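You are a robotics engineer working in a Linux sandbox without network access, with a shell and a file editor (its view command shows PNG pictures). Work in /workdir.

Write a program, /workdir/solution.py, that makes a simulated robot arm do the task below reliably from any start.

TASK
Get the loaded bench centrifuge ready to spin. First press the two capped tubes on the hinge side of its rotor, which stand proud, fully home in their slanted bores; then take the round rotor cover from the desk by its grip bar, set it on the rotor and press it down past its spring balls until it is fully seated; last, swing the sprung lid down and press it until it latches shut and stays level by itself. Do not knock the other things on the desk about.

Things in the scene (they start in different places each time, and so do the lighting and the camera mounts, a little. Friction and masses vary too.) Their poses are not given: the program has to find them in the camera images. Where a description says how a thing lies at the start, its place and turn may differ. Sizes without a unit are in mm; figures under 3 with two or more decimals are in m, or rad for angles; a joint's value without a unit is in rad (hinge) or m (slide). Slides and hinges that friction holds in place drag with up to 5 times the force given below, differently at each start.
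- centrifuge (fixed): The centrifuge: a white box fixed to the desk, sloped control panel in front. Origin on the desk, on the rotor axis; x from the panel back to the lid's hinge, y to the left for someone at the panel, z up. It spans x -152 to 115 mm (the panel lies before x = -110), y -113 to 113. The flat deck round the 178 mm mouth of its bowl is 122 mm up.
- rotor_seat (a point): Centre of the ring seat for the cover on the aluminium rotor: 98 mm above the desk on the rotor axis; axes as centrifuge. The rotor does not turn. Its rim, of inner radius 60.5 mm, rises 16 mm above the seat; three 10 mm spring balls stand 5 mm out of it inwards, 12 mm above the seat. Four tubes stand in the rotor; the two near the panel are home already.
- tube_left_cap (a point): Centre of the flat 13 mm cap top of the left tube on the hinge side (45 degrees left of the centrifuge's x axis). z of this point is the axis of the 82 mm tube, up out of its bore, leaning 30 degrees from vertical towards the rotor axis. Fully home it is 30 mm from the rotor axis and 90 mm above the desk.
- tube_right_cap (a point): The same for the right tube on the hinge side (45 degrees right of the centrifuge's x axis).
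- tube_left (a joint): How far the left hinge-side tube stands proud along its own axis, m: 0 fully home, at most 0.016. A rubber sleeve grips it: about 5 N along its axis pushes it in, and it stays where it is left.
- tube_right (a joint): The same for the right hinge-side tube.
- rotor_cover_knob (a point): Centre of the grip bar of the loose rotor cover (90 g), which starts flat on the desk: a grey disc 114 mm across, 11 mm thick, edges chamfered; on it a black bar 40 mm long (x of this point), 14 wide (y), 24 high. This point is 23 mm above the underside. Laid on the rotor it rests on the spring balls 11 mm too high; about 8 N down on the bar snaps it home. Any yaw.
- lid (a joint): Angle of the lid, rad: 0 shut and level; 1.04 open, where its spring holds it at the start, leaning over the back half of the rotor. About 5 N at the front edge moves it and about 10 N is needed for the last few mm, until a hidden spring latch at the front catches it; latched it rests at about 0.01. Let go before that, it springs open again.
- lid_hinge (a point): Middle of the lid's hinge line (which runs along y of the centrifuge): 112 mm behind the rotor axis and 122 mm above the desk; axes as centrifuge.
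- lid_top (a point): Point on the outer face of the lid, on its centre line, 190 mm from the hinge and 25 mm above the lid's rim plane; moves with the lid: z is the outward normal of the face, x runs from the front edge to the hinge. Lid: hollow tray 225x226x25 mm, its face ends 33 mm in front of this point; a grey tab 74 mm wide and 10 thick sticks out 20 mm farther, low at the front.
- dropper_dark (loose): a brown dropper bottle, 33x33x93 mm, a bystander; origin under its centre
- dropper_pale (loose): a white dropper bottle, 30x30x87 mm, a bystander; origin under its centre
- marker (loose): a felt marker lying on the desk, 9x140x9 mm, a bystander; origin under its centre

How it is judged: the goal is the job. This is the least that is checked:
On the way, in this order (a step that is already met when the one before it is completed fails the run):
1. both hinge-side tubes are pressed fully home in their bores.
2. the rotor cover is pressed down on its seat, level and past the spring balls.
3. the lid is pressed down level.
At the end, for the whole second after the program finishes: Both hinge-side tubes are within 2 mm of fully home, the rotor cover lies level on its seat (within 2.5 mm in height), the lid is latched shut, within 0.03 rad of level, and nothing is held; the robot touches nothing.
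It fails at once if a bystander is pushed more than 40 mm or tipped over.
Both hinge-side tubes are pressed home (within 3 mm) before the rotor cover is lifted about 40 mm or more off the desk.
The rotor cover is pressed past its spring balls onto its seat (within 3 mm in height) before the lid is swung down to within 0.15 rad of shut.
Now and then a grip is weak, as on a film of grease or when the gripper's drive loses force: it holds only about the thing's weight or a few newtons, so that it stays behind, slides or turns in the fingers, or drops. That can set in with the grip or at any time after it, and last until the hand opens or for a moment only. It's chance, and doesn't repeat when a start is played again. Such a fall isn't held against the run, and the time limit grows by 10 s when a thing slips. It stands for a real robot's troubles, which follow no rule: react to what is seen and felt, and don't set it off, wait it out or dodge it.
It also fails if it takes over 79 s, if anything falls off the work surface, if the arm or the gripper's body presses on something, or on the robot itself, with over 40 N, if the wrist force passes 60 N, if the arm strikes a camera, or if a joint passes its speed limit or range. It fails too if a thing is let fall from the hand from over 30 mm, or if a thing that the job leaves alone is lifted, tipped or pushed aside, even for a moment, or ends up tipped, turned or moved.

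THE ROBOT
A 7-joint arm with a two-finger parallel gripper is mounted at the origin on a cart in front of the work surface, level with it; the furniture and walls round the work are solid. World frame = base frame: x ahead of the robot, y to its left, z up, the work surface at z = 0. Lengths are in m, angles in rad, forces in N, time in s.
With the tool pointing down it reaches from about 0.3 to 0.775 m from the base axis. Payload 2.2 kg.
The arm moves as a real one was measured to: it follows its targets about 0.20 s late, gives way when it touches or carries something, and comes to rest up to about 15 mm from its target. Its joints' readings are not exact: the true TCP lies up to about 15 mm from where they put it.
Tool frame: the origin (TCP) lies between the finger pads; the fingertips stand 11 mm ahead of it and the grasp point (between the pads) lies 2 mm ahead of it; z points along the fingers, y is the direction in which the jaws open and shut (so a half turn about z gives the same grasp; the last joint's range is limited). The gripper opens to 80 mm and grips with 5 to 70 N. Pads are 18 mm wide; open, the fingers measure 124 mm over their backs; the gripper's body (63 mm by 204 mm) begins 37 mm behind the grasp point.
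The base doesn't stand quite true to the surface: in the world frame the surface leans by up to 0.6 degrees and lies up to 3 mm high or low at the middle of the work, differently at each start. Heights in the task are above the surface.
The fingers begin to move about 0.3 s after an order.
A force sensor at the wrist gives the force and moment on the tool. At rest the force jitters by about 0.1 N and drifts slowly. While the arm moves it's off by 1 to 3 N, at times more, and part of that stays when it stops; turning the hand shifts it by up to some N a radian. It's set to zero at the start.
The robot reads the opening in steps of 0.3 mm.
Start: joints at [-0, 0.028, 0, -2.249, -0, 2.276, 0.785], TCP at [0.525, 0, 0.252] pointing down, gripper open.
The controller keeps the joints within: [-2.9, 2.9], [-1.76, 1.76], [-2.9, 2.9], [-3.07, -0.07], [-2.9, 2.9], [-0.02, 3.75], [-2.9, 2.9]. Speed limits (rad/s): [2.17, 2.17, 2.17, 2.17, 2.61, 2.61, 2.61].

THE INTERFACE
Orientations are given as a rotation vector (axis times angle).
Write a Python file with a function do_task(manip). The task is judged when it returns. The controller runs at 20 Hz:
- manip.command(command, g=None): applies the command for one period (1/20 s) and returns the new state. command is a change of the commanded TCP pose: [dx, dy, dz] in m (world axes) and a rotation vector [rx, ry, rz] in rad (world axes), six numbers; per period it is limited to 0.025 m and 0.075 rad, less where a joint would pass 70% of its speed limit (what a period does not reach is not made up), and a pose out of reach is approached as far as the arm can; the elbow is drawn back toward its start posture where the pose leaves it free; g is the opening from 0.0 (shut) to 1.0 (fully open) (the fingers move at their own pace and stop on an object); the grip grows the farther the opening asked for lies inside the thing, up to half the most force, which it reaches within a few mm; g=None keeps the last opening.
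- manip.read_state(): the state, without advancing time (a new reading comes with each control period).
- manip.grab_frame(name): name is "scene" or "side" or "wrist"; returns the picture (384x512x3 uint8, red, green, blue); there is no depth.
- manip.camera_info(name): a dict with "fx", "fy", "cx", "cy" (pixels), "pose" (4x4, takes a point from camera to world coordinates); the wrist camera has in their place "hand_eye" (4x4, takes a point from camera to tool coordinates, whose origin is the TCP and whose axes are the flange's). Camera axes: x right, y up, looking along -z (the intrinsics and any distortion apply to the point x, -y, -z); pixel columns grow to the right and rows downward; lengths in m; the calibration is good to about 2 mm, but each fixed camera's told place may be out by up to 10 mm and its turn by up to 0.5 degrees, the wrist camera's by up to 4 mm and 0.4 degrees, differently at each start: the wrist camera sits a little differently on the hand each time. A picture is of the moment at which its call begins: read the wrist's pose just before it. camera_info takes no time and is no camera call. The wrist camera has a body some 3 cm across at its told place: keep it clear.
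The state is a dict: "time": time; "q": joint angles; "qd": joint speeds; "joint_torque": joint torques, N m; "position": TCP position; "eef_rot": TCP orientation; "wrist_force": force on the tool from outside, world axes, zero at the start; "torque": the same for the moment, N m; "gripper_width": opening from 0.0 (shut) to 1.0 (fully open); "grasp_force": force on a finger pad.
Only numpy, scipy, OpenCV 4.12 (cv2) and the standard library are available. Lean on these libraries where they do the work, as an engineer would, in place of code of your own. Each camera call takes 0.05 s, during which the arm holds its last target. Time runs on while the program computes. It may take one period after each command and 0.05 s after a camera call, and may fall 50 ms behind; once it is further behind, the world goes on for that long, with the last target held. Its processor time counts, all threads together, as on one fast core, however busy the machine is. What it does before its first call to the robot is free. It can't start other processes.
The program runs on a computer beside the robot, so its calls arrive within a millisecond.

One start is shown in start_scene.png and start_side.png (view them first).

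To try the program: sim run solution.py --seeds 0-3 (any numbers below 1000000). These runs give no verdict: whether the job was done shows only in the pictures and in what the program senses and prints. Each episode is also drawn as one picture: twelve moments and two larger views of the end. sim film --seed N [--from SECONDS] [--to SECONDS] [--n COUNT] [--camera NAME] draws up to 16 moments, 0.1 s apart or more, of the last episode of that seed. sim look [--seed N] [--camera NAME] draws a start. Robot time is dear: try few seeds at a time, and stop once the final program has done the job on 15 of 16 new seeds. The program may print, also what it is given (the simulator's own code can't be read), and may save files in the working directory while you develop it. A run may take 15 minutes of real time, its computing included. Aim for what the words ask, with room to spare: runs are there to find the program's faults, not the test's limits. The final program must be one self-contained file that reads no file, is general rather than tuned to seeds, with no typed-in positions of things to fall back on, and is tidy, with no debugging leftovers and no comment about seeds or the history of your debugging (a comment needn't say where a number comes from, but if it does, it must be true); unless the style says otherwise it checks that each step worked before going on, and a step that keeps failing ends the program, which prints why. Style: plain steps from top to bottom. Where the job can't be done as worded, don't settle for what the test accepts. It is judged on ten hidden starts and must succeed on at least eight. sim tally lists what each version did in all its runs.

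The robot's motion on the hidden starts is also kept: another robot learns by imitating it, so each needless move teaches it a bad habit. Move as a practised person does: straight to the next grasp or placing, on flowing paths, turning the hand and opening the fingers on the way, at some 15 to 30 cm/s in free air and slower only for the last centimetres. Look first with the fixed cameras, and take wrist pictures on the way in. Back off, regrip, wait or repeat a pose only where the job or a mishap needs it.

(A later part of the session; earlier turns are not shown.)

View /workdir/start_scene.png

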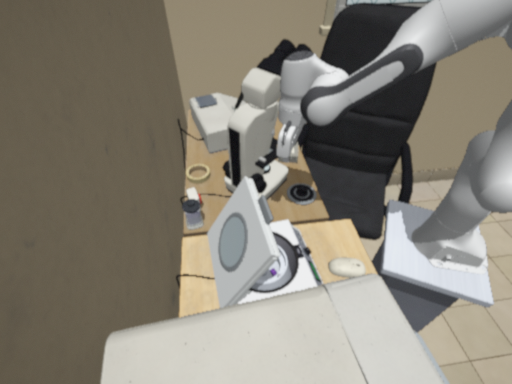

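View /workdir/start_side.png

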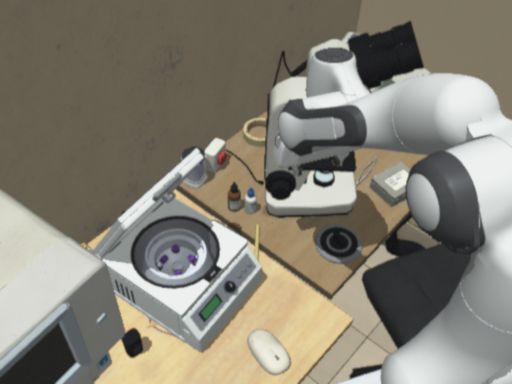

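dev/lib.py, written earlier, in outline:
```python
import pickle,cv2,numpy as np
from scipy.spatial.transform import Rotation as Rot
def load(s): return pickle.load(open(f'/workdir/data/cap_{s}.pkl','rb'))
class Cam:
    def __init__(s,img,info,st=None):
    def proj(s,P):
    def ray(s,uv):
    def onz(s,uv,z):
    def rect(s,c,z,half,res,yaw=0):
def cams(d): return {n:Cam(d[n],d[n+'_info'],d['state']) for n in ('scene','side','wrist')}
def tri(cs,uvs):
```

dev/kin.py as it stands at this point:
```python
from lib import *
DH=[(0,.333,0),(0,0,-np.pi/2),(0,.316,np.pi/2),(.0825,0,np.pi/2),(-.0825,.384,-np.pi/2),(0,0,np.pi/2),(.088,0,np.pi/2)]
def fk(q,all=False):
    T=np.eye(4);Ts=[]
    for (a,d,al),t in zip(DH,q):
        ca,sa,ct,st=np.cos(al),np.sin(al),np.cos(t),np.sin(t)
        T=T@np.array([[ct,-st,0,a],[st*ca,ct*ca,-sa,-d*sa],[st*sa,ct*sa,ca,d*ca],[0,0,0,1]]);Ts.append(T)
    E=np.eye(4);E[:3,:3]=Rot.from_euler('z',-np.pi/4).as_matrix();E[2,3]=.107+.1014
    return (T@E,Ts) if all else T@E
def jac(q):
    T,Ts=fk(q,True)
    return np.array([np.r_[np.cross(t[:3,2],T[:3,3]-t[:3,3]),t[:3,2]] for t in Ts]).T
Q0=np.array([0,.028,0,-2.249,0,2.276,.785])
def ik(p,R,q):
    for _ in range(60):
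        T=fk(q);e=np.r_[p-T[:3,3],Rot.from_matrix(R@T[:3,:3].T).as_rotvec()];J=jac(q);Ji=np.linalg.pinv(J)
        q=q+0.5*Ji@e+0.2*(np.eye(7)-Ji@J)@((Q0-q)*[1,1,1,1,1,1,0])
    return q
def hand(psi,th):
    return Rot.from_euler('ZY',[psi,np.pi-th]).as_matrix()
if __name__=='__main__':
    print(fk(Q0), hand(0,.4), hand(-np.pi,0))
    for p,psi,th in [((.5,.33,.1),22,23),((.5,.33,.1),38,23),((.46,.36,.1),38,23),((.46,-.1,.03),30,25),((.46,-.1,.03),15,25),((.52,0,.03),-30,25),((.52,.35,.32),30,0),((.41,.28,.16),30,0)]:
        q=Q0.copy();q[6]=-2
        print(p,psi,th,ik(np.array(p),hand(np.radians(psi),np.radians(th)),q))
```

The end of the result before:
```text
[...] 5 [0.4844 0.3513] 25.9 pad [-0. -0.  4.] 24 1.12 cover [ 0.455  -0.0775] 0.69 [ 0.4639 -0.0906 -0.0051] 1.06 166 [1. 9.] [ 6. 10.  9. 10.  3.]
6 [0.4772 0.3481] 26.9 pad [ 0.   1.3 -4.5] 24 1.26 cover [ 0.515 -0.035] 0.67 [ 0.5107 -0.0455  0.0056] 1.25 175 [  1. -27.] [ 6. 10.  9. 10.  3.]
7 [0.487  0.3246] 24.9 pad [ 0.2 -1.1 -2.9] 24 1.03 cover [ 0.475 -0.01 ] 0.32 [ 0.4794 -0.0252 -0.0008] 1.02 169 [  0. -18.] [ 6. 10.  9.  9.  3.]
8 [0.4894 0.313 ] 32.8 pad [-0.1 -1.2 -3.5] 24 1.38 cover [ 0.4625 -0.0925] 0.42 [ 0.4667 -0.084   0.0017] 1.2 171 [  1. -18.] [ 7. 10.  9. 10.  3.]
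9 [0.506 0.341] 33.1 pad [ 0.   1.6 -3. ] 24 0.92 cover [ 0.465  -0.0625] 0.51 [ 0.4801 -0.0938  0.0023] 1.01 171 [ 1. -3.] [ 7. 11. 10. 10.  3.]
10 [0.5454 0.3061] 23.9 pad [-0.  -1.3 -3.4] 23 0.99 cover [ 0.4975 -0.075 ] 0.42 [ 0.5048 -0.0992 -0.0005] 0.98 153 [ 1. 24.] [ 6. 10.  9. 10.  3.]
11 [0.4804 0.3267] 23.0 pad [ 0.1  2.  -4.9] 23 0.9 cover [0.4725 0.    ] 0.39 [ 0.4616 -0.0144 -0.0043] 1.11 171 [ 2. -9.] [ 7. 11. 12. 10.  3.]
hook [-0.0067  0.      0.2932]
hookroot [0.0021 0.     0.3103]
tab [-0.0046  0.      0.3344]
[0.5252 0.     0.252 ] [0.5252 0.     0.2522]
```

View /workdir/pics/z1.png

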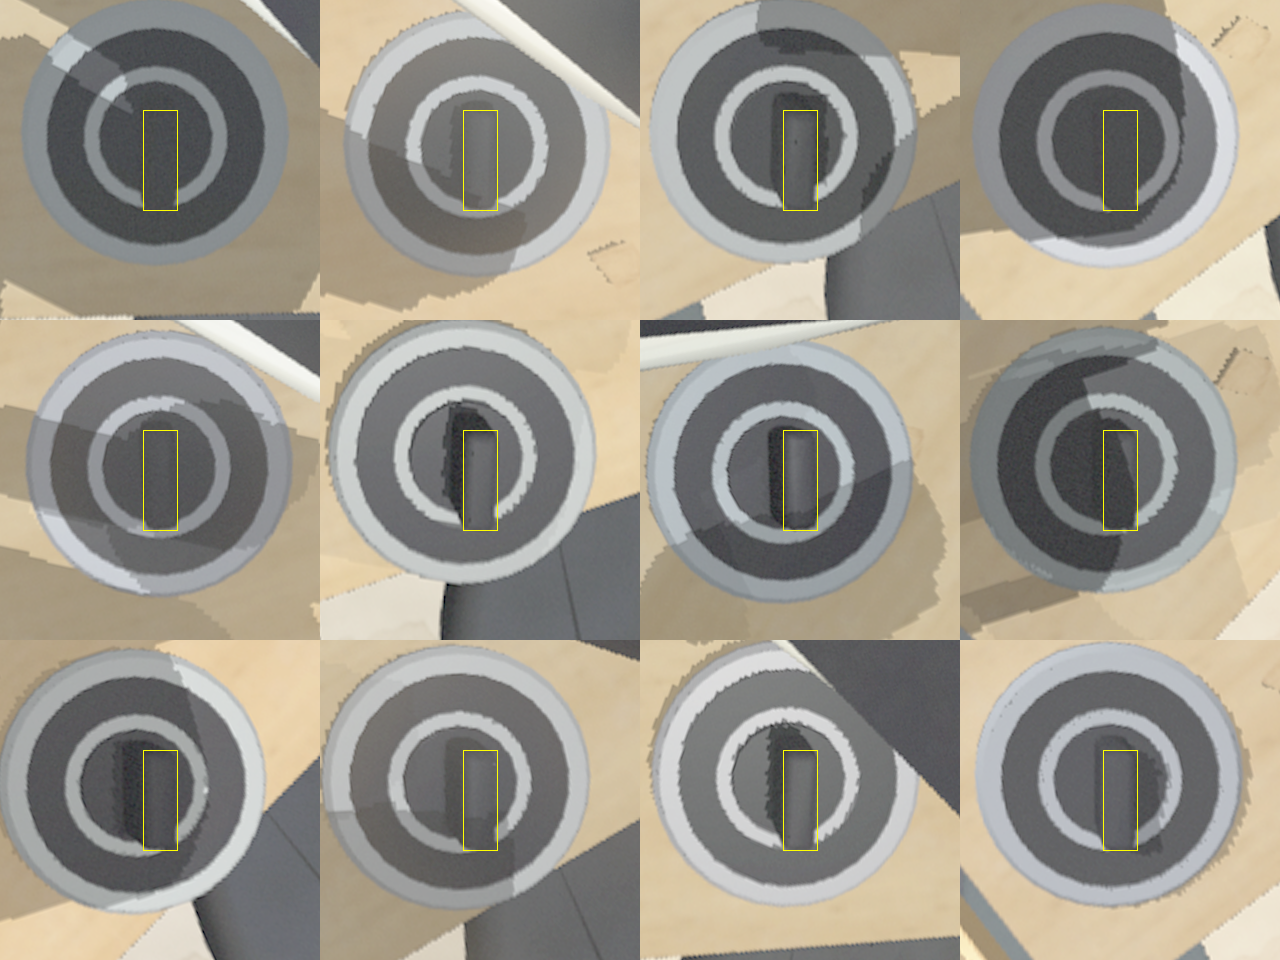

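```bash
cd /workdir/dev; cat > part_arm.py <<'E'


# ---------------------------------------------------------------- motion

class Arm:
    """Flowing motion on top of the 20 Hz controller.

    Set points are smoothed, so one move runs into the next without a stop, and a feedback
    trim takes out the few mm by which joint friction and loads hold the arm back.
    """

    SMOOTHING = np.array([1, 2, 3, 4, 4, 3, 2, 1]) / 20
    RESPONSE = np.convolve(SMOOTHING, [0, 0.1, 0.15, 0.25, 0.25, 0.15, 0.1])
    TURN_RATE = 1.3

    def __init__(self, manip):
        self.manip = manip
        self.state = manip.read_state()
        self.hand_eye = np.array(manip.camera_info("wrist")["hand_eye"])
        self.sent = self.tool
        self.trail = [self.tool] * len(self.RESPONSE)
        self.trim = np.zeros(6)
        self.error = np.zeros(6)
        self.load = np.zeros(3)
        self.opening = FULL_OPENING
        self.watch = None

    @property
    def tool(self):
        return tool_pose(self.state)

    @property
    def target(self):
        return self.trail[0]

    @property
    def gap(self):
        return self.state["gripper_width"] * FULL_OPENING

    def look(self, name="wrist"):
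        info = self.manip.camera_info(name)
        if name == "wrist":
            camera = tool_pose(self.manip.read_state()) @ self.hand_eye
        else:
            camera = np.array(info["pose"])
        return View(self.manip.grab_frame(name), info, camera)

    def blend(self, weights):
        poses = np.array(self.trail[:len(weights)])
        return (weights @ poses[:, :3, 3],
                Rotation.from_matrix(np.tensordot(weights, poses[:, :3, :3], 1)))

    def step(self, target, pressing=None):
        """One control period.  Along a pressing direction the arm is left to give way."""
        self.trail = [target] + self.trail[:-1]
        position, rotation = self.blend(self.SMOOTHING)
        correction = self.trim + 0.4 * self.error
        if pressing is None:
            self.load *= max(0.0, 1 - 0.008 / (np.linalg.norm(self.load) + 1e-9))
        shift = position + correction[:3] + self.load - self.sent[:3, 3]
        turn = (Rotation.from_rotvec(correction[3:]) * rotation
                * rotation_of(self.sent).inv()).as_rotvec()
        shift *= min(1, 0.024 / (np.linalg.norm(shift) + 1e-9))
        turn *= min(1, 0.074 / (np.linalg.norm(turn) + 1e-9))
        self.state = self.manip.command(np.r_[shift, turn], self.opening / FULL_OPENING)
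        self.sent = pose(self.sent[:3, 3] + shift,
                         Rotation.from_rotvec(turn) * rotation_of(self.sent))

        position, rotation = self.blend(self.RESPONSE)
        self.error = np.r_[position - self.tool[:3, 3],
                           (rotation * rotation_of(self.tool).inv()).as_rotvec()]
        if pressing is not None:
            self.error[:3] -= pressing * (self.error[:3] @ pressing)
        self.trim = np.clip(self.trim + 3 * DT * self.error,
                            *np.outer((-1, 1), np.repeat([0.02, 0.05], 3)))
        if self.watch:
            self.watch()

    def move(self, waypoints, speed):
        """Send the set point along a smooth curve through the poses; the arm is still under way."""
        poses = np.array([self.target] + list(waypoints))
        rotations = Rotation.from_matrix(poses[:, :3, :3])
        durations = np.maximum.reduce([
            np.linalg.norm(np.diff(poses[:, :3, 3], axis=0), axis=1) / speed,
            (rotations[1:] * rotations[:-1].inv()).magnitude() / self.TURN_RATE,
            np.full(len(waypoints), 0.01)])
        knots = np.r_[0, np.cumsum(durations)]
        times = np.linspace(0, knots[-1], int(np.ceil(knots[-1] / DT)) + 1)[1:]
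        curve = CubicSpline(knots, poses[:, :3, 3], bc_type="natural")
        for position, rotation in zip(curve(times), Slerp(knots, rotations)(times)):
            self.step(pose(position, rotation))

    def arrive(self, tolerance, patience=1.5):
        """Let the arm catch up with the set point."""
        for _ in range(int(patience / DT)):
            if np.linalg.norm(self.tool[:3, 3] - self.target[:3, 3]) < tolerance:
                return
            self.step(self.target)

    def press(self, direction, speed, done):
        """Advance along a line until done(force) says so; returns the force at that moment."""
        tare = self.state["wrist_force"]
        force = 0.0
        while not done(force):
            self.step(pose(direction * speed * DT) @ self.target, direction)
            force = (tare - self.state["wrist_force"]) @ direction
        # Put the set point where the arm is; the rest is a load that fades as it moves off.
        self.load = direction * ((self.blend(self.SMOOTHING)[0] - self.tool[:3, 3]) @ direction)
        ahead = direction * ((self.target[:3, 3] - self.tool[:3, 3]) @ direction)
        self.trail = [pose(-ahead) @ self.target] * len(self.trail)
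        return force
E
cat > part_e2.py <<'E'

PAD_FRAME = pose(PAD_CORNER, Rotation.from_euler("y", -np.pi / 2))
TUBE_LEAN = np.radians(23)
def tube_axis(side):
    radial = spokes(np.array(side * np.pi / 4))
    return 0.030 * radial + 0.090 * UP, np.cos(np.pi / 6) * UP - 0.5 * radial
def do_task(manip):
    arm = Arm(manip)
    box = find_centrifuge(arm.look("side"))
    first = arm.look()
    arm.opening = 0
    h = heading_of(box)
    arm.move([hand(place(box,(-0.14,-0.22,0.25)),0,-np.pi+(np.pi+h)*.3),
              hand(place(box,(-0.165,-0.11,0.25)),0.1,-np.pi+(np.pi+h)*.62),
              box @ hand((-0.10,-0.01,0.245), TUBE_LEAN)], 0.25)
    arm.move([box @ hand((-0.06,0,0.225), TUBE_LEAN)], 0.12)
    v = arm.look()
    he = arm.hand_eye
    v0 = View(first.image, first.info, he); v1 = View(v.image, v.info, he)
    o = pad_outline(FULL_OPENING, (-1,), True)
    P, c = search(v0, o, PAD_FRAME, .009, .0005)
    P, n = fit([(v0, o), (v1, pad_outline(arm.gap, (-1, 1), False))], P, (9, 4, 2), [.004]*3+[1e-6]*3)
    shift = (PAD_FRAME - P)[:3, 3]
    print('he', shift*1000, n)
    arm.hand_eye = pose(shift) @ he
    v.camera = v.camera @ inverse(he) @ arm.hand_eye
    box0=box
    box, c = search(v, centrifuge_outline(v.eye_in(box)), box, .045, .002, np.arange(-.02,.021,.005))
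    box, n = fit([(v, centrifuge_outline(v.eye_in(box)))], box, (10, 4, 2), [.01]*3+[.03]*3)
    print('box', box0[:3,3], box[:3,3], rotation_of(box).as_euler('ZYX',degrees=True), c, n)
    arm.move([box @ hand((-0.02,-0.005,0.17), TUBE_LEAN)], 0.12)
    v = arm.look()
    box, n = fit([(v, centrifuge_outline(v.eye_in(box)))], box, (6, 2), [.01]*3+[.03]*3)
    print('box', box[:3,3], rotation_of(box).as_euler('ZYX',degrees=True), n)
    manip.note('box', box)
    for side in (-1, 1):
        home, axis = tube_axis(side)
        def at(d):
            return box @ hand(home + d*axis + (-0.001,-side*0.003,0), TUBE_LEAN) @ pose((0,0,-TIP_Z))
        arm.move([at(0.028)], 0.10)
        arm.arrive(0.003)
        u = -box[:3,:3] @ axis
        t0=arm.state['time']
        def done(f):
            e=place(inverse(box),arm.tool[:3,3])-place(inverse(box),at(0)[:3,3])
            print('%.2f f=%.1f d=%.1f cmd=%.1f'%(arm.state['time'],f,e@axis*1000, (at(0)[:3,3]-arm.sent[:3,3])@u*1000), ((e-axis*(e@axis))*1000).round(1), (arm.state['wrist_force']@box[:3,:3]).round(1), (arm.state['torque']@box[:3,:3]).round(2))
            return f>28 or arm.state['time']>t0+3.5
        arm.press(u, 0.03, done)
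        arm.move([at(0.026)], 0.12)
    arm.move([box @ hand((-0.02,0,0.17), TUBE_LEAN)], 0.15)
    arm.arrive(0.002); arm.look()
E
cat > wrap.py <<'E'

# ---- dev logging wrapper
import pickle as _pk, hashlib as _hl, traceback as _tb
class _Rec:
    def __init__(s,m): s.m=m; s.log=[]; s.pics=[]; s.notes=[]; s.hook=None
    def command(s,c,g=None):
        if s.hook: g=s.hook(s,g)
        st=s.m.command(c,g); s.log.append((np.array(c),g,st)); return st
    def read_state(s): return s.m.read_state()
    def camera_info(s,n): return s.m.camera_info(n)
    def grab_frame(s,n):
        st=s.m.read_state(); im=s.m.grab_frame(n); s.pics.append(dict(name=n,state=st,img=im,info=s.m.camera_info(n))); return im
    def note(s,k,v): s.notes.append((k,v))
_do=do_task
def do_task(m):
    r=_Rec(m); r.hook=globals().get('_hook')
    np.set_printoptions(precision=4,suppress=True,linewidth=160)
    try: _do(r)
    except Exception: print(_tb.format_exc())
    for n in ('side','wrist'): r.grab_frame(n)
    _pk.dump(dict(log=r.log,pics=r.pics,notes=r.notes),open('/workdir/data/last.pkl','wb'))
E
cat part_vis.py part_arm.py part_e2.py wrap.py > e2.py; cd ..; sim run dev/e2.py --seeds 0; cp data/last.pkl data/e2_0.pkl
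```

```text
seed 0: ran (14.9 s, 0.05 s of it while the program computed)
  peaks (forces smoothed over 0.04 s; joint_speed as a share of its limit): {'wrist_N': 31.07, 'joint_speed': 0.46}
  printed:
    he [ 2.3387 -1.4395  2.7637] 48
    box [0.4963 0.3103 0.    ] [0.5199 0.3057 0.0101] [21.9646 -1.5305  0.6064] 1.0217022895812988 134
    box [0.5192 0.3056 0.0091] [21.9433 -1.5729  0.5128] 134
    4.95 f=0.0 d=29.4 cmd=20.6 [-0.9 -1.6  0.3] [-1.7 -5.5 -0.6] [-0.25  0.66 -0.08]
    5.00 f=-0.0 d=26.3 cmd=21.5 [-0.4 -0.5  0.1] [-1.8 -5.8 -0.6] [-0.22  0.67 -0.08]
    5.05 f=0.1 d=24.0 cmd=20.1 [ 0.1  0.2 -0.1] [-2.  -5.7 -0.7] [-0.24  0.66 -0.08]
    5.10 f=0.1 d=22.6 cmd=19.7 [ 0.6  0.8 -0.1] [-2.2 -5.5 -0.8] [-0.24  0.69 -0.08]
    5.15 f=0.3 d=21.8 cmd=18.9 [1.1 1.  0. ] [-2.4 -5.5 -0.6] [-0.23  0.68 -0.07]
    5.20 f=0.3 d=21.4 cmd=17.9 [1.6 1.  0.2] [-2.2 -5.6 -0.4] [-0.23  0.69 -0.05]
    5.25 f=0.6 d=21.2 cmd=16.6 [1.8 0.8 0.4] [-2.3 -5.9 -0. ] [-0.22  0.66 -0.1 ]
    5.30 f=0.5 d=21.0 cmd=15.2 [2.  0.4 0.6] [-1.9 -5.5 -0.2] [-0.22  0.67 -0.07]
    5.35 f=1.0 d=20.6 cmd=13.7 [2.  0.  0.8] [-1.9 -5.4  0.3] [-0.22  0.66 -0.07]
    5.40 f=0.6 d=20.0 cmd=12.2 [ 1.8 -0.2  0.8] [-2.1 -5.2 -0.3] [-0.21  0.66 -0.07]
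    5.45 f=0.9 d=19.2 cmd=10.7 [ 1.5 -0.4  0.8] [-2.1 -5.6  0.2] [-0.23  0.67 -0.07]
    5.50 f=0.7 d=18.2 cmd=9.2 [ 1.1 -0.5  0.6] [-2.4 -5.6 -0.1] [-0.23  0.7  -0.07]
    5.55 f=1.1 d=17.0 cmd=7.7 [ 0.6 -0.5  0.4] [-2.  -5.5  0.5] [-0.23  0.69 -0.08]
    5.60 f=8.9 d=16.4 cmd=6.2 [ 0.9 -0.1  0.4] [-7.  -4.9  7.2] [-0.15  1.08 -0.07]
    5.65 f=8.7 d=16.4 cmd=4.7 [ 1.  -0.1  0.5] [-8.3 -5.   6.5] [-0.21  1.45 -0.09]
    5.70 f=9.1 d=16.4 cmd=3.2 [ 1.1 -0.2  0.5] [-8.8 -4.5  6.5] [-0.1   1.52 -0.05]
    5.75 f=9.7 d=16.4 cmd=1.7 [ 1.1 -0.2  0.5] [-9.2 -4.7  7.1] [-0.12  1.56 -0.05]
    5.80 f=10.7 d=16.3 cmd=0.2 [ 1.1 -0.2  0.5] [-9.7 -4.4  8. ] [-0.07  1.58 -0.05]
    5.85 f=10.9 d=16.2 cmd=-1.3 [ 1.1 -0.2  0.5] [-9.6 -4.4  8.3] [-0.06  1.57 -0.05]
    5.90 f=11.0 d=15.9 cmd=-2.8 [ 0.9 -0.2  0.5] [-8.8 -4.2  8.6] [-0.02  1.38 -0.01]
    5.95 f=10.8 d=15.7 cmd=-4.3 [ 0.9 -0.3  0.5] [-8.1 -4.   8.6] [0.03 1.26 0.02]
    6.00 f=11.1 d=15.3 cmd=-5.8 [ 0.8 -0.3  0.5] [-7.6 -3.9  9. ] [0.03 1.18 0.01]
    6.05 f=11.2 d=14.8 cmd=-7.3 [ 0.8 -0.3  0.4] [-7.9 -4.   9.2] [ 0.03  1.13 -0.01]
    6.10 f=11.3 d=14.2 cmd=-8.8 [ 0.8 -0.2  0.4] [-7.6 -4.1  9.4] [-0.06  1.09 -0.03]
    6.15 f=11.3 d=13.4 cmd=-10.3 [ 0.8 -0.3  0.4] [-7.7 -4.4  9.5] [-0.08  1.08 -0.02]
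    6.20 f=11.4 d=12.4 cmd=-11.8 [ 0.7 -0.3  0.4] [-7.7 -4.3  9.6] [-0.06  1.08 -0.02]
    6.25 f=11.5 d=11.3 cmd=-13.3 [ 0.7 -0.3  0.4] [-8.  -4.3  9.6] [-0.05  1.05 -0.04]
    6.30 f=11.6 d=10.0 cmd=-14.8 [ 0.7 -0.3  0.4] [-8.1 -4.4  9.6] [-0.06  1.08 -0.02]
    6.35 f=11.8 d=8.7 cmd=-16.3 [ 0.7 -0.3  0.4] [-7.7 -4.2  9.9] [-0.08  1.05 -0.03]
    6.40 f=11.4 d=7.3 cmd=-17.8 [ 0.7 -0.3  0.4] [-7.8 -4.4  9.5] [-0.08  1.06 -0.01]
    6.45 f=11.6 d=5.9 cmd=-19.3 [ 0.7 -0.3  0.4] [-7.7 -4.2  9.7] [-0.07  1.04 -0.03]
    6.50 f=11.7 d=4.5 cmd=-20.8 [ 0.7 -0.3  0.4] [-7.9 -4.3  9.8] [-0.09  1.04 -0.03]
    6.55 f=11.6 d=3.0 cmd=-22.3 [ 0.7 -0.2  0.4] [-8.  -4.7  9.8] [-0.11  1.03 -0.02]
    6.60 f=22.2 d=2.3 cmd=-23.8 [ 1.  -0.   0.4] [-15.1  -3.3  18.6] [0.05 1.88 0.  ]
    6.65 f=21.7 d=2.3 cmd=-25.3 [ 1.1 -0.1  0.5] [-16.1  -3.8  17.8] [-0.01  2.09 -0.04]
    6.70 f=22.3 d=2.3 cmd=-26.8 [ 1.1 -0.2  0.5] [-16.5  -3.1  18. ] [0.11 2.19 0.01]
    6.75 f=22.5 d=2.3 cmd=-28.3 [ 1.1 -0.2  0.5] [-16.5  -2.9  18.2] [0.14 2.22 0.04]
    6.80 f=23.2 d=2.2 cmd=-29.8 [ 1.1 -0.2  0.5] [-17.1  -2.6  18.6] [0.2  2.27 0.04]
    6.85 f=24.1 d=2.2 cmd=-31.3 [ 1.1 -0.2  0.5] [-17.4  -2.6  19.5] [0.22 2.3  0.06]
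    6.90 f=25.2 d=2.1 cmd=-32.8 [ 1.1 -0.2  0.5] [-18.3  -2.4  20.4] [0.26 2.32 0.06]
    6.95 f=26.1 d=2.1 cmd=-34.3 [ 1.1 -0.2  0.5] [-18.5  -2.   21.1] [0.3  2.36 0.08]
    7.00 f=27.0 d=2.1 cmd=-35.8 [ 1.1 -0.2  0.5] [-18.9  -1.7  21.9] [0.32 2.38 0.1 ]
    7.05 f=27.8 d=2.0 cmd=-37.3 [ 1.1 -0.2  0.5] [-19.4  -1.9  22.7] [0.33 2.4  0.11]
    7.10 f=28.8 d=2.0 cmd=-38.8 [ 1.1 -0.2  0.5] [-19.8  -1.4  23.5] [0.39 2.43 0.1 ]
    9.00 f=0.0 d=30.9 cmd=28.5 [-2.1  0.3 -0.7] [-2.1 -5.6 -0.1] [-0.24  0.68 -0.07]
    9.05 f=-0.0 d=30.9 cmd=28.0 [-2.1  0.5 -0.7] [-2.2 -5.7 -0.2] [-0.24  0.68 -0.07]
    9.10 f=-0.1 d=30.8 cmd=28.9 [-2.2  0.6 -0.6] [-2.1 -5.4 -0.2] [-0.23  0.68 -0.07]
    9.15 f=-0.1 d=30.7 cmd=28.4 [-2.2  0.8 -0.6] [-2.1 -5.6 -0.1] [-0.22  0.68 -0.07]
    9.20 f=-0.1 d=30.7 cmd=27.7 [-2.3  0.8 -0.6] [-2.1 -5.5 -0.2] [-0.23  0.66 -0.07]
    9.25 f=0.0 d=30.7 cmd=26.6 [-2.3  0.8 -0.6] [-2.1 -5.5  0. ] [-0.25  0.68 -0.08]
    9.30 f=0.1 d=30.7 cmd=25.4 [-2.3  0.7 -0.6] [-2.1 -5.6 -0. ] [-0.24  0.68 -0.07]
    9.35 f=-0.0 d=30.6 cmd=23.9 [-2.3  0.6 -0.7] [-1.9 -5.7 -0.1] [-0.23  0.67 -0.07]
    9.40 f=0.2 d=30.4 cmd=22.4 [-2.4  0.5 -0.8] [-2.1 -5.7  0.1] [-0.25  0.68 -0.09]
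    9.45 f=0.1 d=30.0 cmd=20.9 [-2.5  0.4 -0.9] [-2.2 -5.6  0. ] [-0.24  0.67 -0.08]
    9.50 f=0.0 d=29.4 cmd=19.4 [-2.5  0.3 -0.9] [-2.3 -5.6 -0.1] [-0.24  0.67 -0.09]
    9.55 f=-0.0 d=28.5 cmd=17.9 [-2.5  0.3 -0.9] [-2.1 -5.7 -0.1] [-0.25  0.68 -0.09]
    9.60 f=0.5 d=27.3 cmd=16.4 [-2.3  0.3 -0.8] [-2.  -5.9  0.4] [-0.23  0.68 -0.08]
    9.65 f=0.4 d=26.1 cmd=14.9 [-2.2  0.3 -0.8] [-2.1 -6.   0.2] [-0.24  0.67 -0.08]
    9.70 f=0.1 d=24.7 cmd=13.4 [-2.   0.2 -0.7] [-2.1 -5.7 -0. ] [-0.23  0.66 -0.07]
    9.75 f=0.2 d=23.3 cmd=11.9 [-1.7  0.  -0.7] [-2.3 -5.8 -0. ] [-0.24  0.67 -0.09]
    9.80 f=-0.0 d=21.8 cmd=10.4 [-1.5 -0.1 -0.7] [-2.1 -5.5 -0. ] [-0.23  0.67 -0.08]
    9.85 f=0.2 d=20.3 cmd=8.9 [-1.2 -0.3 -0.6] [-1.9 -5.6  0.2] [-0.24  0.66 -0.08]
    9.90 f=-0.1 d=18.9 cmd=7.4 [-0.8 -0.5 -0.5] [-2.3 -5.3 -0.1] [-0.23  0.67 -0.07]
    9.95 f=0.0 d=17.4 cmd=5.9 [-0.6 -0.6 -0.5] [-2.1 -5.5  0. ] [-0.24  0.65 -0.08]
    10.00 f=11.2 d=16.3 cmd=4.4 [-0.2 -0.8 -0.4] [-8.9 -8.6  8.8] [-0.74  1.41 -0.23]
    10.05 f=10.5 d=16.4 cmd=2.9 [-0.1 -0.8 -0.4] [-10.2  -7.8   7.9] [-0.63  1.69 -0.18]
    10.10 f=10.6 d=16.4 cmd=1.4 [-0.1 -0.9 -0.4] [-10.   -7.8   8. ] [-0.59  1.68 -0.17]
    10.15 f=10.5 d=16.4 cmd=-0.1 [-0.1 -0.8 -0.4] [-10.   -7.8   7.9] [-0.62  1.64 -0.18]
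    10.20 f=10.9 d=16.4 cmd=-1.6 [-0.1 -0.8 -0.4] [-10.3  -8.    8.2] [-0.64  1.68 -0.18]
    10.25 f=11.4 d=16.3 cmd=-3.1 [-0.1 -0.8 -0.4] [-10.6  -8.    8.6] [-0.65  1.71 -0.18]
    10.30 f=12.2 d=16.3 cmd=-4.6 [-0.1 -0.8 -0.4] [-10.9  -8.6   9.2] [-0.72  1.76 -0.2 ]
    10.35 f=12.1 d=16.1 cmd=-6.1 [-0.1 -0.8 -0.4] [-10.7  -8.8   9.1] [-0.76  1.7  -0.21]
    10.40 f=12.2 d=15.7 cmd=-7.6 [-0.2 -0.8 -0.4] [-10.4  -8.7   9.4] [-0.78  1.61 -0.24]
    10.45 f=12.0 d=15.2 cmd=-9.1 [-0.3 -0.7 -0.4] [-9.9 -8.8  9.3] [-0.82  1.5  -0.25]
    10.50 f=12.5 d=14.6 cmd=-10.6 [-0.4 -0.8 -0.5] [-9.7 -9.1  9.8] [-0.84  1.5  -0.26]
    10.55 f=12.5 d=13.7 cmd=-12.1 [-0.4 -0.8 -0.5] [-9.7 -9.2  9.8] [-0.87  1.48 -0.28]
    10.60 f=12.7 d=12.7 cmd=-13.6 [-0.5 -0.7 -0.5] [-9.6 -9.5  9.9] [-0.89  1.49 -0.3 ]
    10.65 f=12.8 d=11.6 cmd=-15.1 [-0.5 -0.7 -0.5] [-9.7 -9.7  9.9] [-0.92  1.48 -0.31]
    10.70 f=12.8 d=10.3 cmd=-16.6 [-0.5 -0.7 -0.5] [-9.5 -9.9  9.9] [-0.95  1.5  -0.32]
    10.75 f=13.0 d=8.9 cmd=-18.1 [-0.5 -0.6 -0.5] [-10.2  -9.8   9.9] [-0.96  1.49 -0.31]
    10.80 f=12.8 d=7.4 cmd=-19.6 [-0.5 -0.6 -0.5] [-10.3 -10.    9.6] [-1.    1.5  -0.31]
    10.85 f=12.6 d=5.9 cmd=-21.1 [-0.6 -0.6 -0.5] [-10.2 -10.    9.4] [-1.01  1.52 -0.33]
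    10.90 f=12.6 d=4.4 cmd=-22.6 [-0.5 -0.6 -0.5] [ -9.8 -10.    9.6] [-0.99  1.53 -0.32]
    10.95 f=26.3 d=3.1 cmd=-24.1 [-0.5 -0.6 -0.4] [-17.1 -13.8  20.8] [-1.77  2.06 -0.6 ]
    11.00 f=22.7 d=3.2 cmd=-25.6 [-0.1 -0.8 -0.4] [-17.9 -11.   17.5] [-1.09  2.57 -0.31]
    11.05 f=23.6 d=3.1 cmd=-27.1 [-0.1 -0.5 -0.3] [-18.2 -12.8  17.7] [-1.55  2.6  -0.5 ]
    11.10 f=22.6 d=3.2 cmd=-28.6 [-0.1 -0.6 -0.3] [-18.4 -12.5  16.6] [-1.42  2.68 -0.43]
    11.15 f=23.8 d=3.1 cmd=-30.1 [-0.1 -0.6 -0.3] [-18.7 -13.   17.6] [-1.57  2.65 -0.5 ]
    11.20 f=24.6 d=3.1 cmd=-31.6 [-0.2 -0.6 -0.3] [-19.  -13.   18.4] [-1.55  2.64 -0.5 ]
    11.25 f=25.3 d=3.1 cmd=-33.1 [-0.2 -0.6 -0.3] [-19.3 -13.4  19. ] [-1.62  2.62 -0.52]
    11.30 f=26.3 d=3.0 cmd=-34.6 [-0.2 -0.6 -0.3] [-19.6 -13.6  19.9] [-1.66  2.65 -0.54]
    11.35 f=26.9 d=3.0 cmd=-36.1 [-0.2 -0.6 -0.3] [-19.9 -13.8  20.4] [-1.69  2.66 -0.55]
    11.40 f=28.0 d=3.0 cmd=-37.6 [-0.2 -0.6 -0.3] [-20.3 -14.   21.4] [-1.73  2.66 -0.56]
    11.45 f=28.5 d=3.0 cmd=-39.1 [-0.3 -0.6 -0.3] [-20.5 -14.1  21.9] [-1.77  2.65 -0.57]
seed 0 drawn, picture: /workdir/pics/film_14_0.png
1 run
```

```bash
cd /workdir/dev; cat > plot.py <<'E'
from lib import *
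import sys
def plot(series,t,name,W=1800,H=260):
    ims=[]
    for title,Y in series:
        Y=np.atleast_2d(np.array(Y).T);lo,hi=np.nanmin(Y),np.nanmax(Y);hi+=1e-6
        im=np.full((H,W,3),255,np.uint8);X=lambda a:(60+(a-t[0])/(t[-1]-t[0])*(W-70));Z=lambda a:H-15-(a-lo)/(hi-lo)*(H-30)
        for s in np.arange(np.ceil(t[0]),t[-1],1): cv2.line(im,(int(X(s)),0),(int(X(s)),H),(225,225,225));cv2.putText(im,'%d'%s,(int(X(s)),H-2),0,.4,(0,0,0))
        st=10**np.floor(np.log10((hi-lo)/2));st*=2 if (hi-lo)/st>10 else 1
        for v in np.arange(np.ceil(lo/st)*st,hi,st): cv2.line(im,(60,int(Z(v))),(W,int(Z(v))),(225,225,225));cv2.putText(im,'%.4g'%v,(0,int(Z(v))),0,.4,(0,0,0))
        for y,c in zip(Y,[(220,0,0),(0,160,0),(0,0,220),(255,150,150),(130,220,130),(150,150,255),(0,0,0)]): cv2.polylines(im,[np.c_[X(t),Z(y)].astype(np.int32)],False,c,1,cv2.LINE_AA)
        cv2.putText(im,title,(70,14),0,.5,(0,0,0));ims.append(im)
    save(name,np.vstack(ims))
if __name__=='__main__':
    D=pickle.load(open(sys.argv[1],'rb'));L=D['log']
    t=np.array([l[2]['time'] for l in L]);p=np.array([l[2]['position'] for l in L]);c=p[0]+np.cumsum([l[0][:3] for l in L],0)
    box=dict(D['notes']).get('box',np.eye(4));f=lambda p:(p-box[:3,3])@box[:3,:3]*1000
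    a,b=(float(sys.argv[2]),float(sys.argv[3])) if len(sys.argv)>2 else (0,99);m=(t>=a)&(t<=b)
    v=np.linalg.norm(np.gradient(p,t,axis=0),axis=1)*100
    off=[0,0,100 if len(sys.argv)>2 else 0]
    plot([('pos',np.c_[f(p)-off,f(c)-off][m]),('cmd-pos',(f(c)-f(p))[m]),('speed cm/s, gap',np.c_[v,[l[2]['gripper_width']*20 for l in L]][m]),('force',np.array([l[2]['wrist_force']@box[:3,:3] for l in L])[m]),('q',np.array([l[2]['q'] for l in L])[m])],t[m],'plot')
E
python3 plot.py ../data/e2_0.pkl 3.5 14; python3 - <<'E'
from lib import *
D=pickle.load(open('../data/e2_0.pkl','rb'))
save('z1',cv2.resize(np.hstack([D['pics'][i]['img'] for i in (3,4)]),None,fx=2,fy=2,interpolation=cv2.INTER_CUBIC))
E
```

View /workdir/pics/plot.png

View /workdir/pics/z1.png

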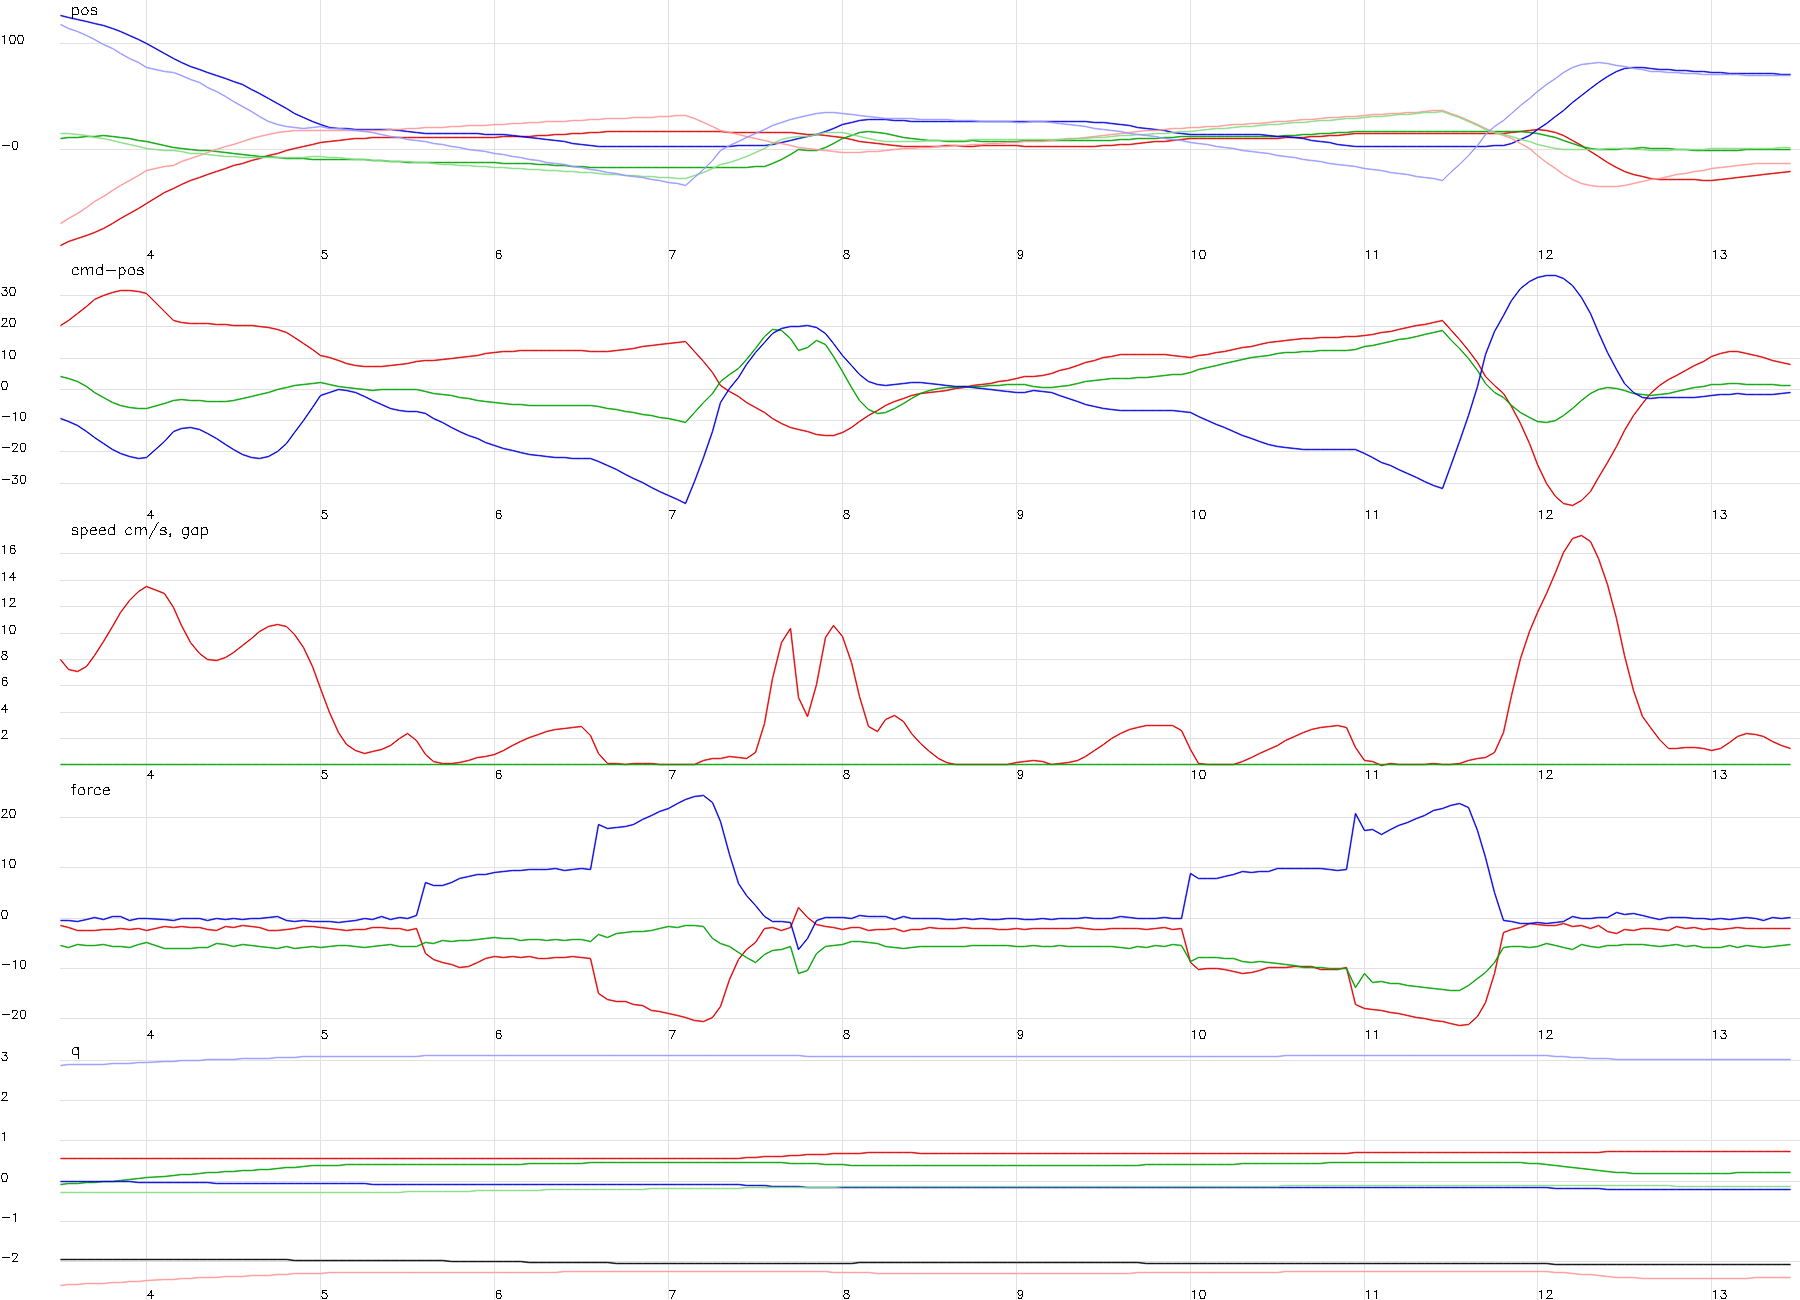

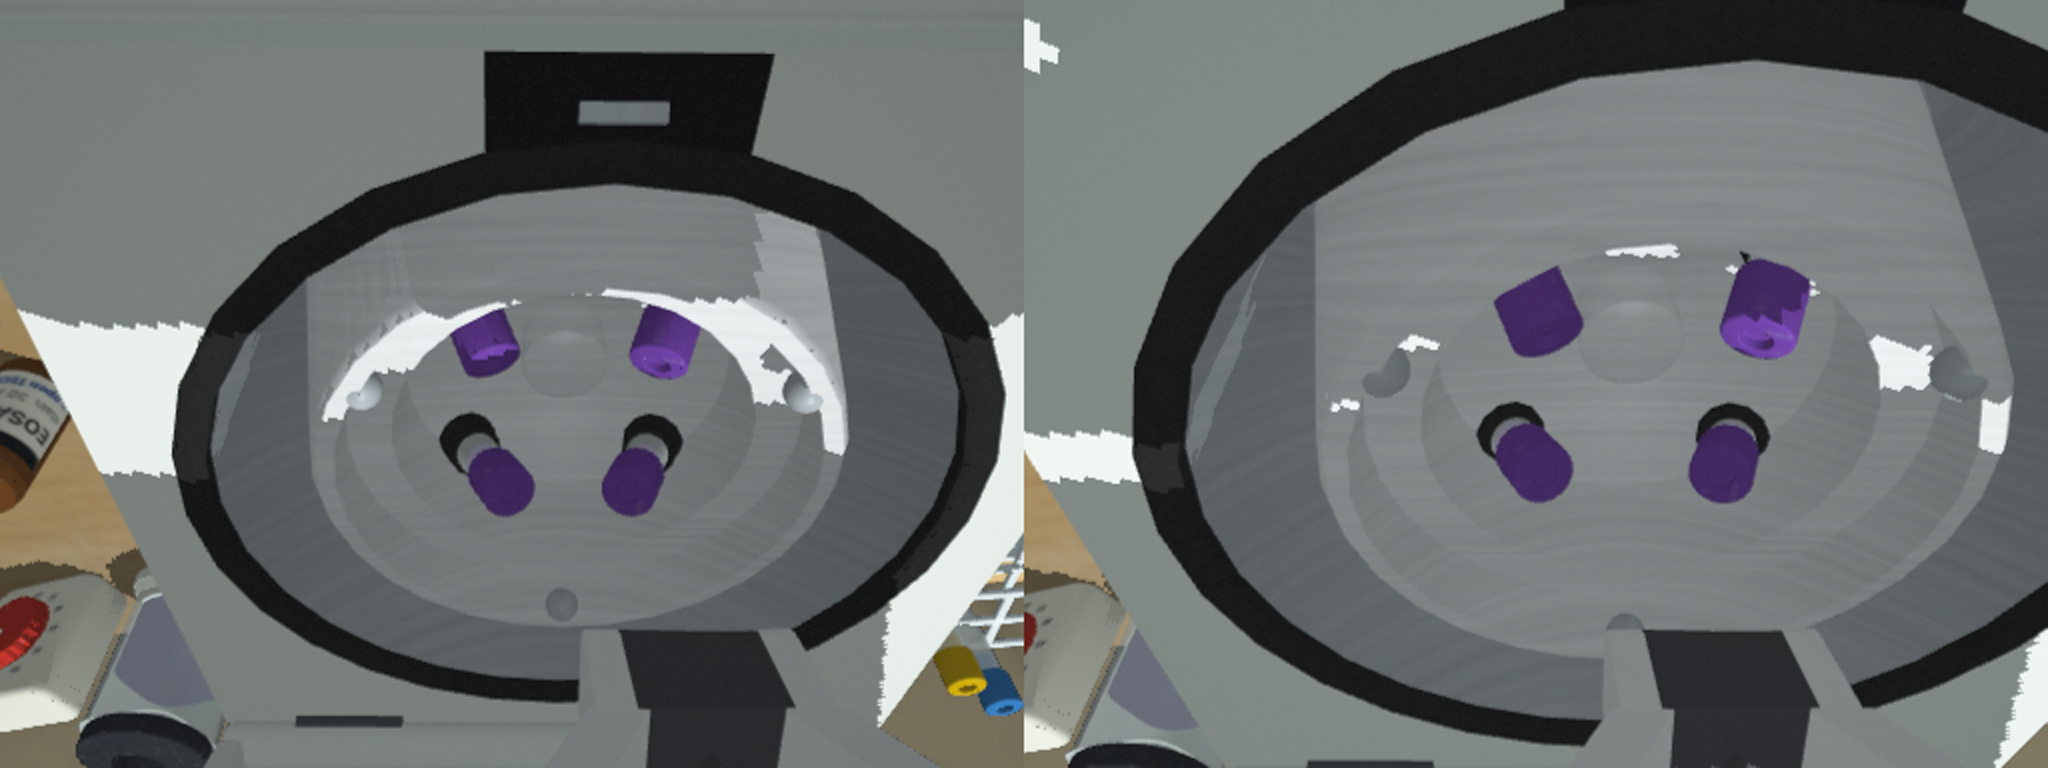

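```bash
cd /workdir/dev; cat > ident.py <<'E'
from lib import *
from kin import *
import sys
def runs():
    log,_=pickle.load(open('../data/e1.pkl','rb'))
    yield [(s['time'],x[:3],Rot.from_matrix(hand(*x[3:])),s) for x,s in log],[]
    for f,ex in [('e2_0',[(5.5,7.95),(9.9,11.85)])]+[(a,None) for a in sys.argv[1:]]:
        D=pickle.load(open(f'../data/{f}.pkl','rb'));s0=D['pics'][0]['state'];p=s0['position'].copy();R=Rot.from_rotvec(s0['eef_rot']);o=[]
        for c,g,s in D['log']: p=p+c[:3];R=Rot.from_rotvec(c[3:])*R;o.append((s['time'],p,R,s))
        yield o,ex
A=[];B=[];M=[]
for o,ex in runs():
    t=np.array([a[0] for a in o]);q=np.array([a[3]['q'] for a in o]);qd=np.gradient(q,t,axis=0);qdd=np.gradient(qd,t,axis=0)
    F=np.array([a[3]['wrist_force'] for a in o])
    for i in range(3,len(o)-1):
        if ex is not None and any(a<=t[i]<=b for a,b in ex): continue
        if ex is None and abs(F[max(i-4,0):i+2,2]).max()>3: continue
        if t[i]-t[i-3]>.16: continue
        s=o[i][3];J=jac(q[i]);k=i-1
        e=np.r_[o[k][1]-s['position'],(o[k][2]*Rot.from_rotvec(s['eef_rot']).inv()).as_rotvec()]
        v=J@qd[i]
        if np.linalg.norm(v[:3])<.015: continue
        w=np.array([1,1,1,.2,.2,.2])
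        A.append(np.hstack([J*qd[i],J*np.tanh(qd[i]/.02),J*qdd[i]])*w[:,None]);B.append(e*w);M.append((v,s['position']))
A=np.vstack(A);B=np.concatenate(B);x=np.linalg.lstsq(np.vstack([A,1e-3*np.eye(21)]),np.r_[B,np.zeros(21)],rcond=None)[0]
print(x.reshape(3,7));print('res',(A@x-B).reshape(-1,6).std(0)*1000,'raw',B.reshape(-1,6).std(0)*1000,len(M))
E=B.reshape(-1,6)[:,:3];V=np.array([m[0][:3] for m in M]);az=np.array([np.arctan2(m[1][1],m[1][0]) for m in M]);Rz=Rot.from_euler('z',-az);E=Rz.apply(E);V=Rz.apply(V)
X=np.c_[V,V/np.maximum(np.linalg.norm(V,axis=1,keepdims=True),.01)];y=np.linalg.lstsq(X,E,rcond=None)[0];print(y.T,(X@y-E).std(0)*1000)
E
python3 ident.py
```

```text
[[0.1186 0.2107 0.1293 0.2141 0.1689 0.1636 0.1435]
 [0.0027 0.0082 0.0021 0.0088 0.0141 0.0202 0.018 ]
 [0.0097 0.0125 0.0109 0.0137 0.0048 0.0072 0.0029]]
res [3.0365 1.6033 2.7539 1.4489 1.6253 1.0439] raw [13.827   7.1295  8.7612  3.1605  3.2717 18.4793] 243
[[ 0.1565 -0.011  -0.0828  0.0062 -0.0025 -0.0011]
 [-0.0199  0.1133  0.0198  0.0002  0.002  -0.003 ]
 [-0.0369  0.0047  0.1725 -0.0005  0.0008 -0.0014]] [3.2074 1.5124 3.0947]
```

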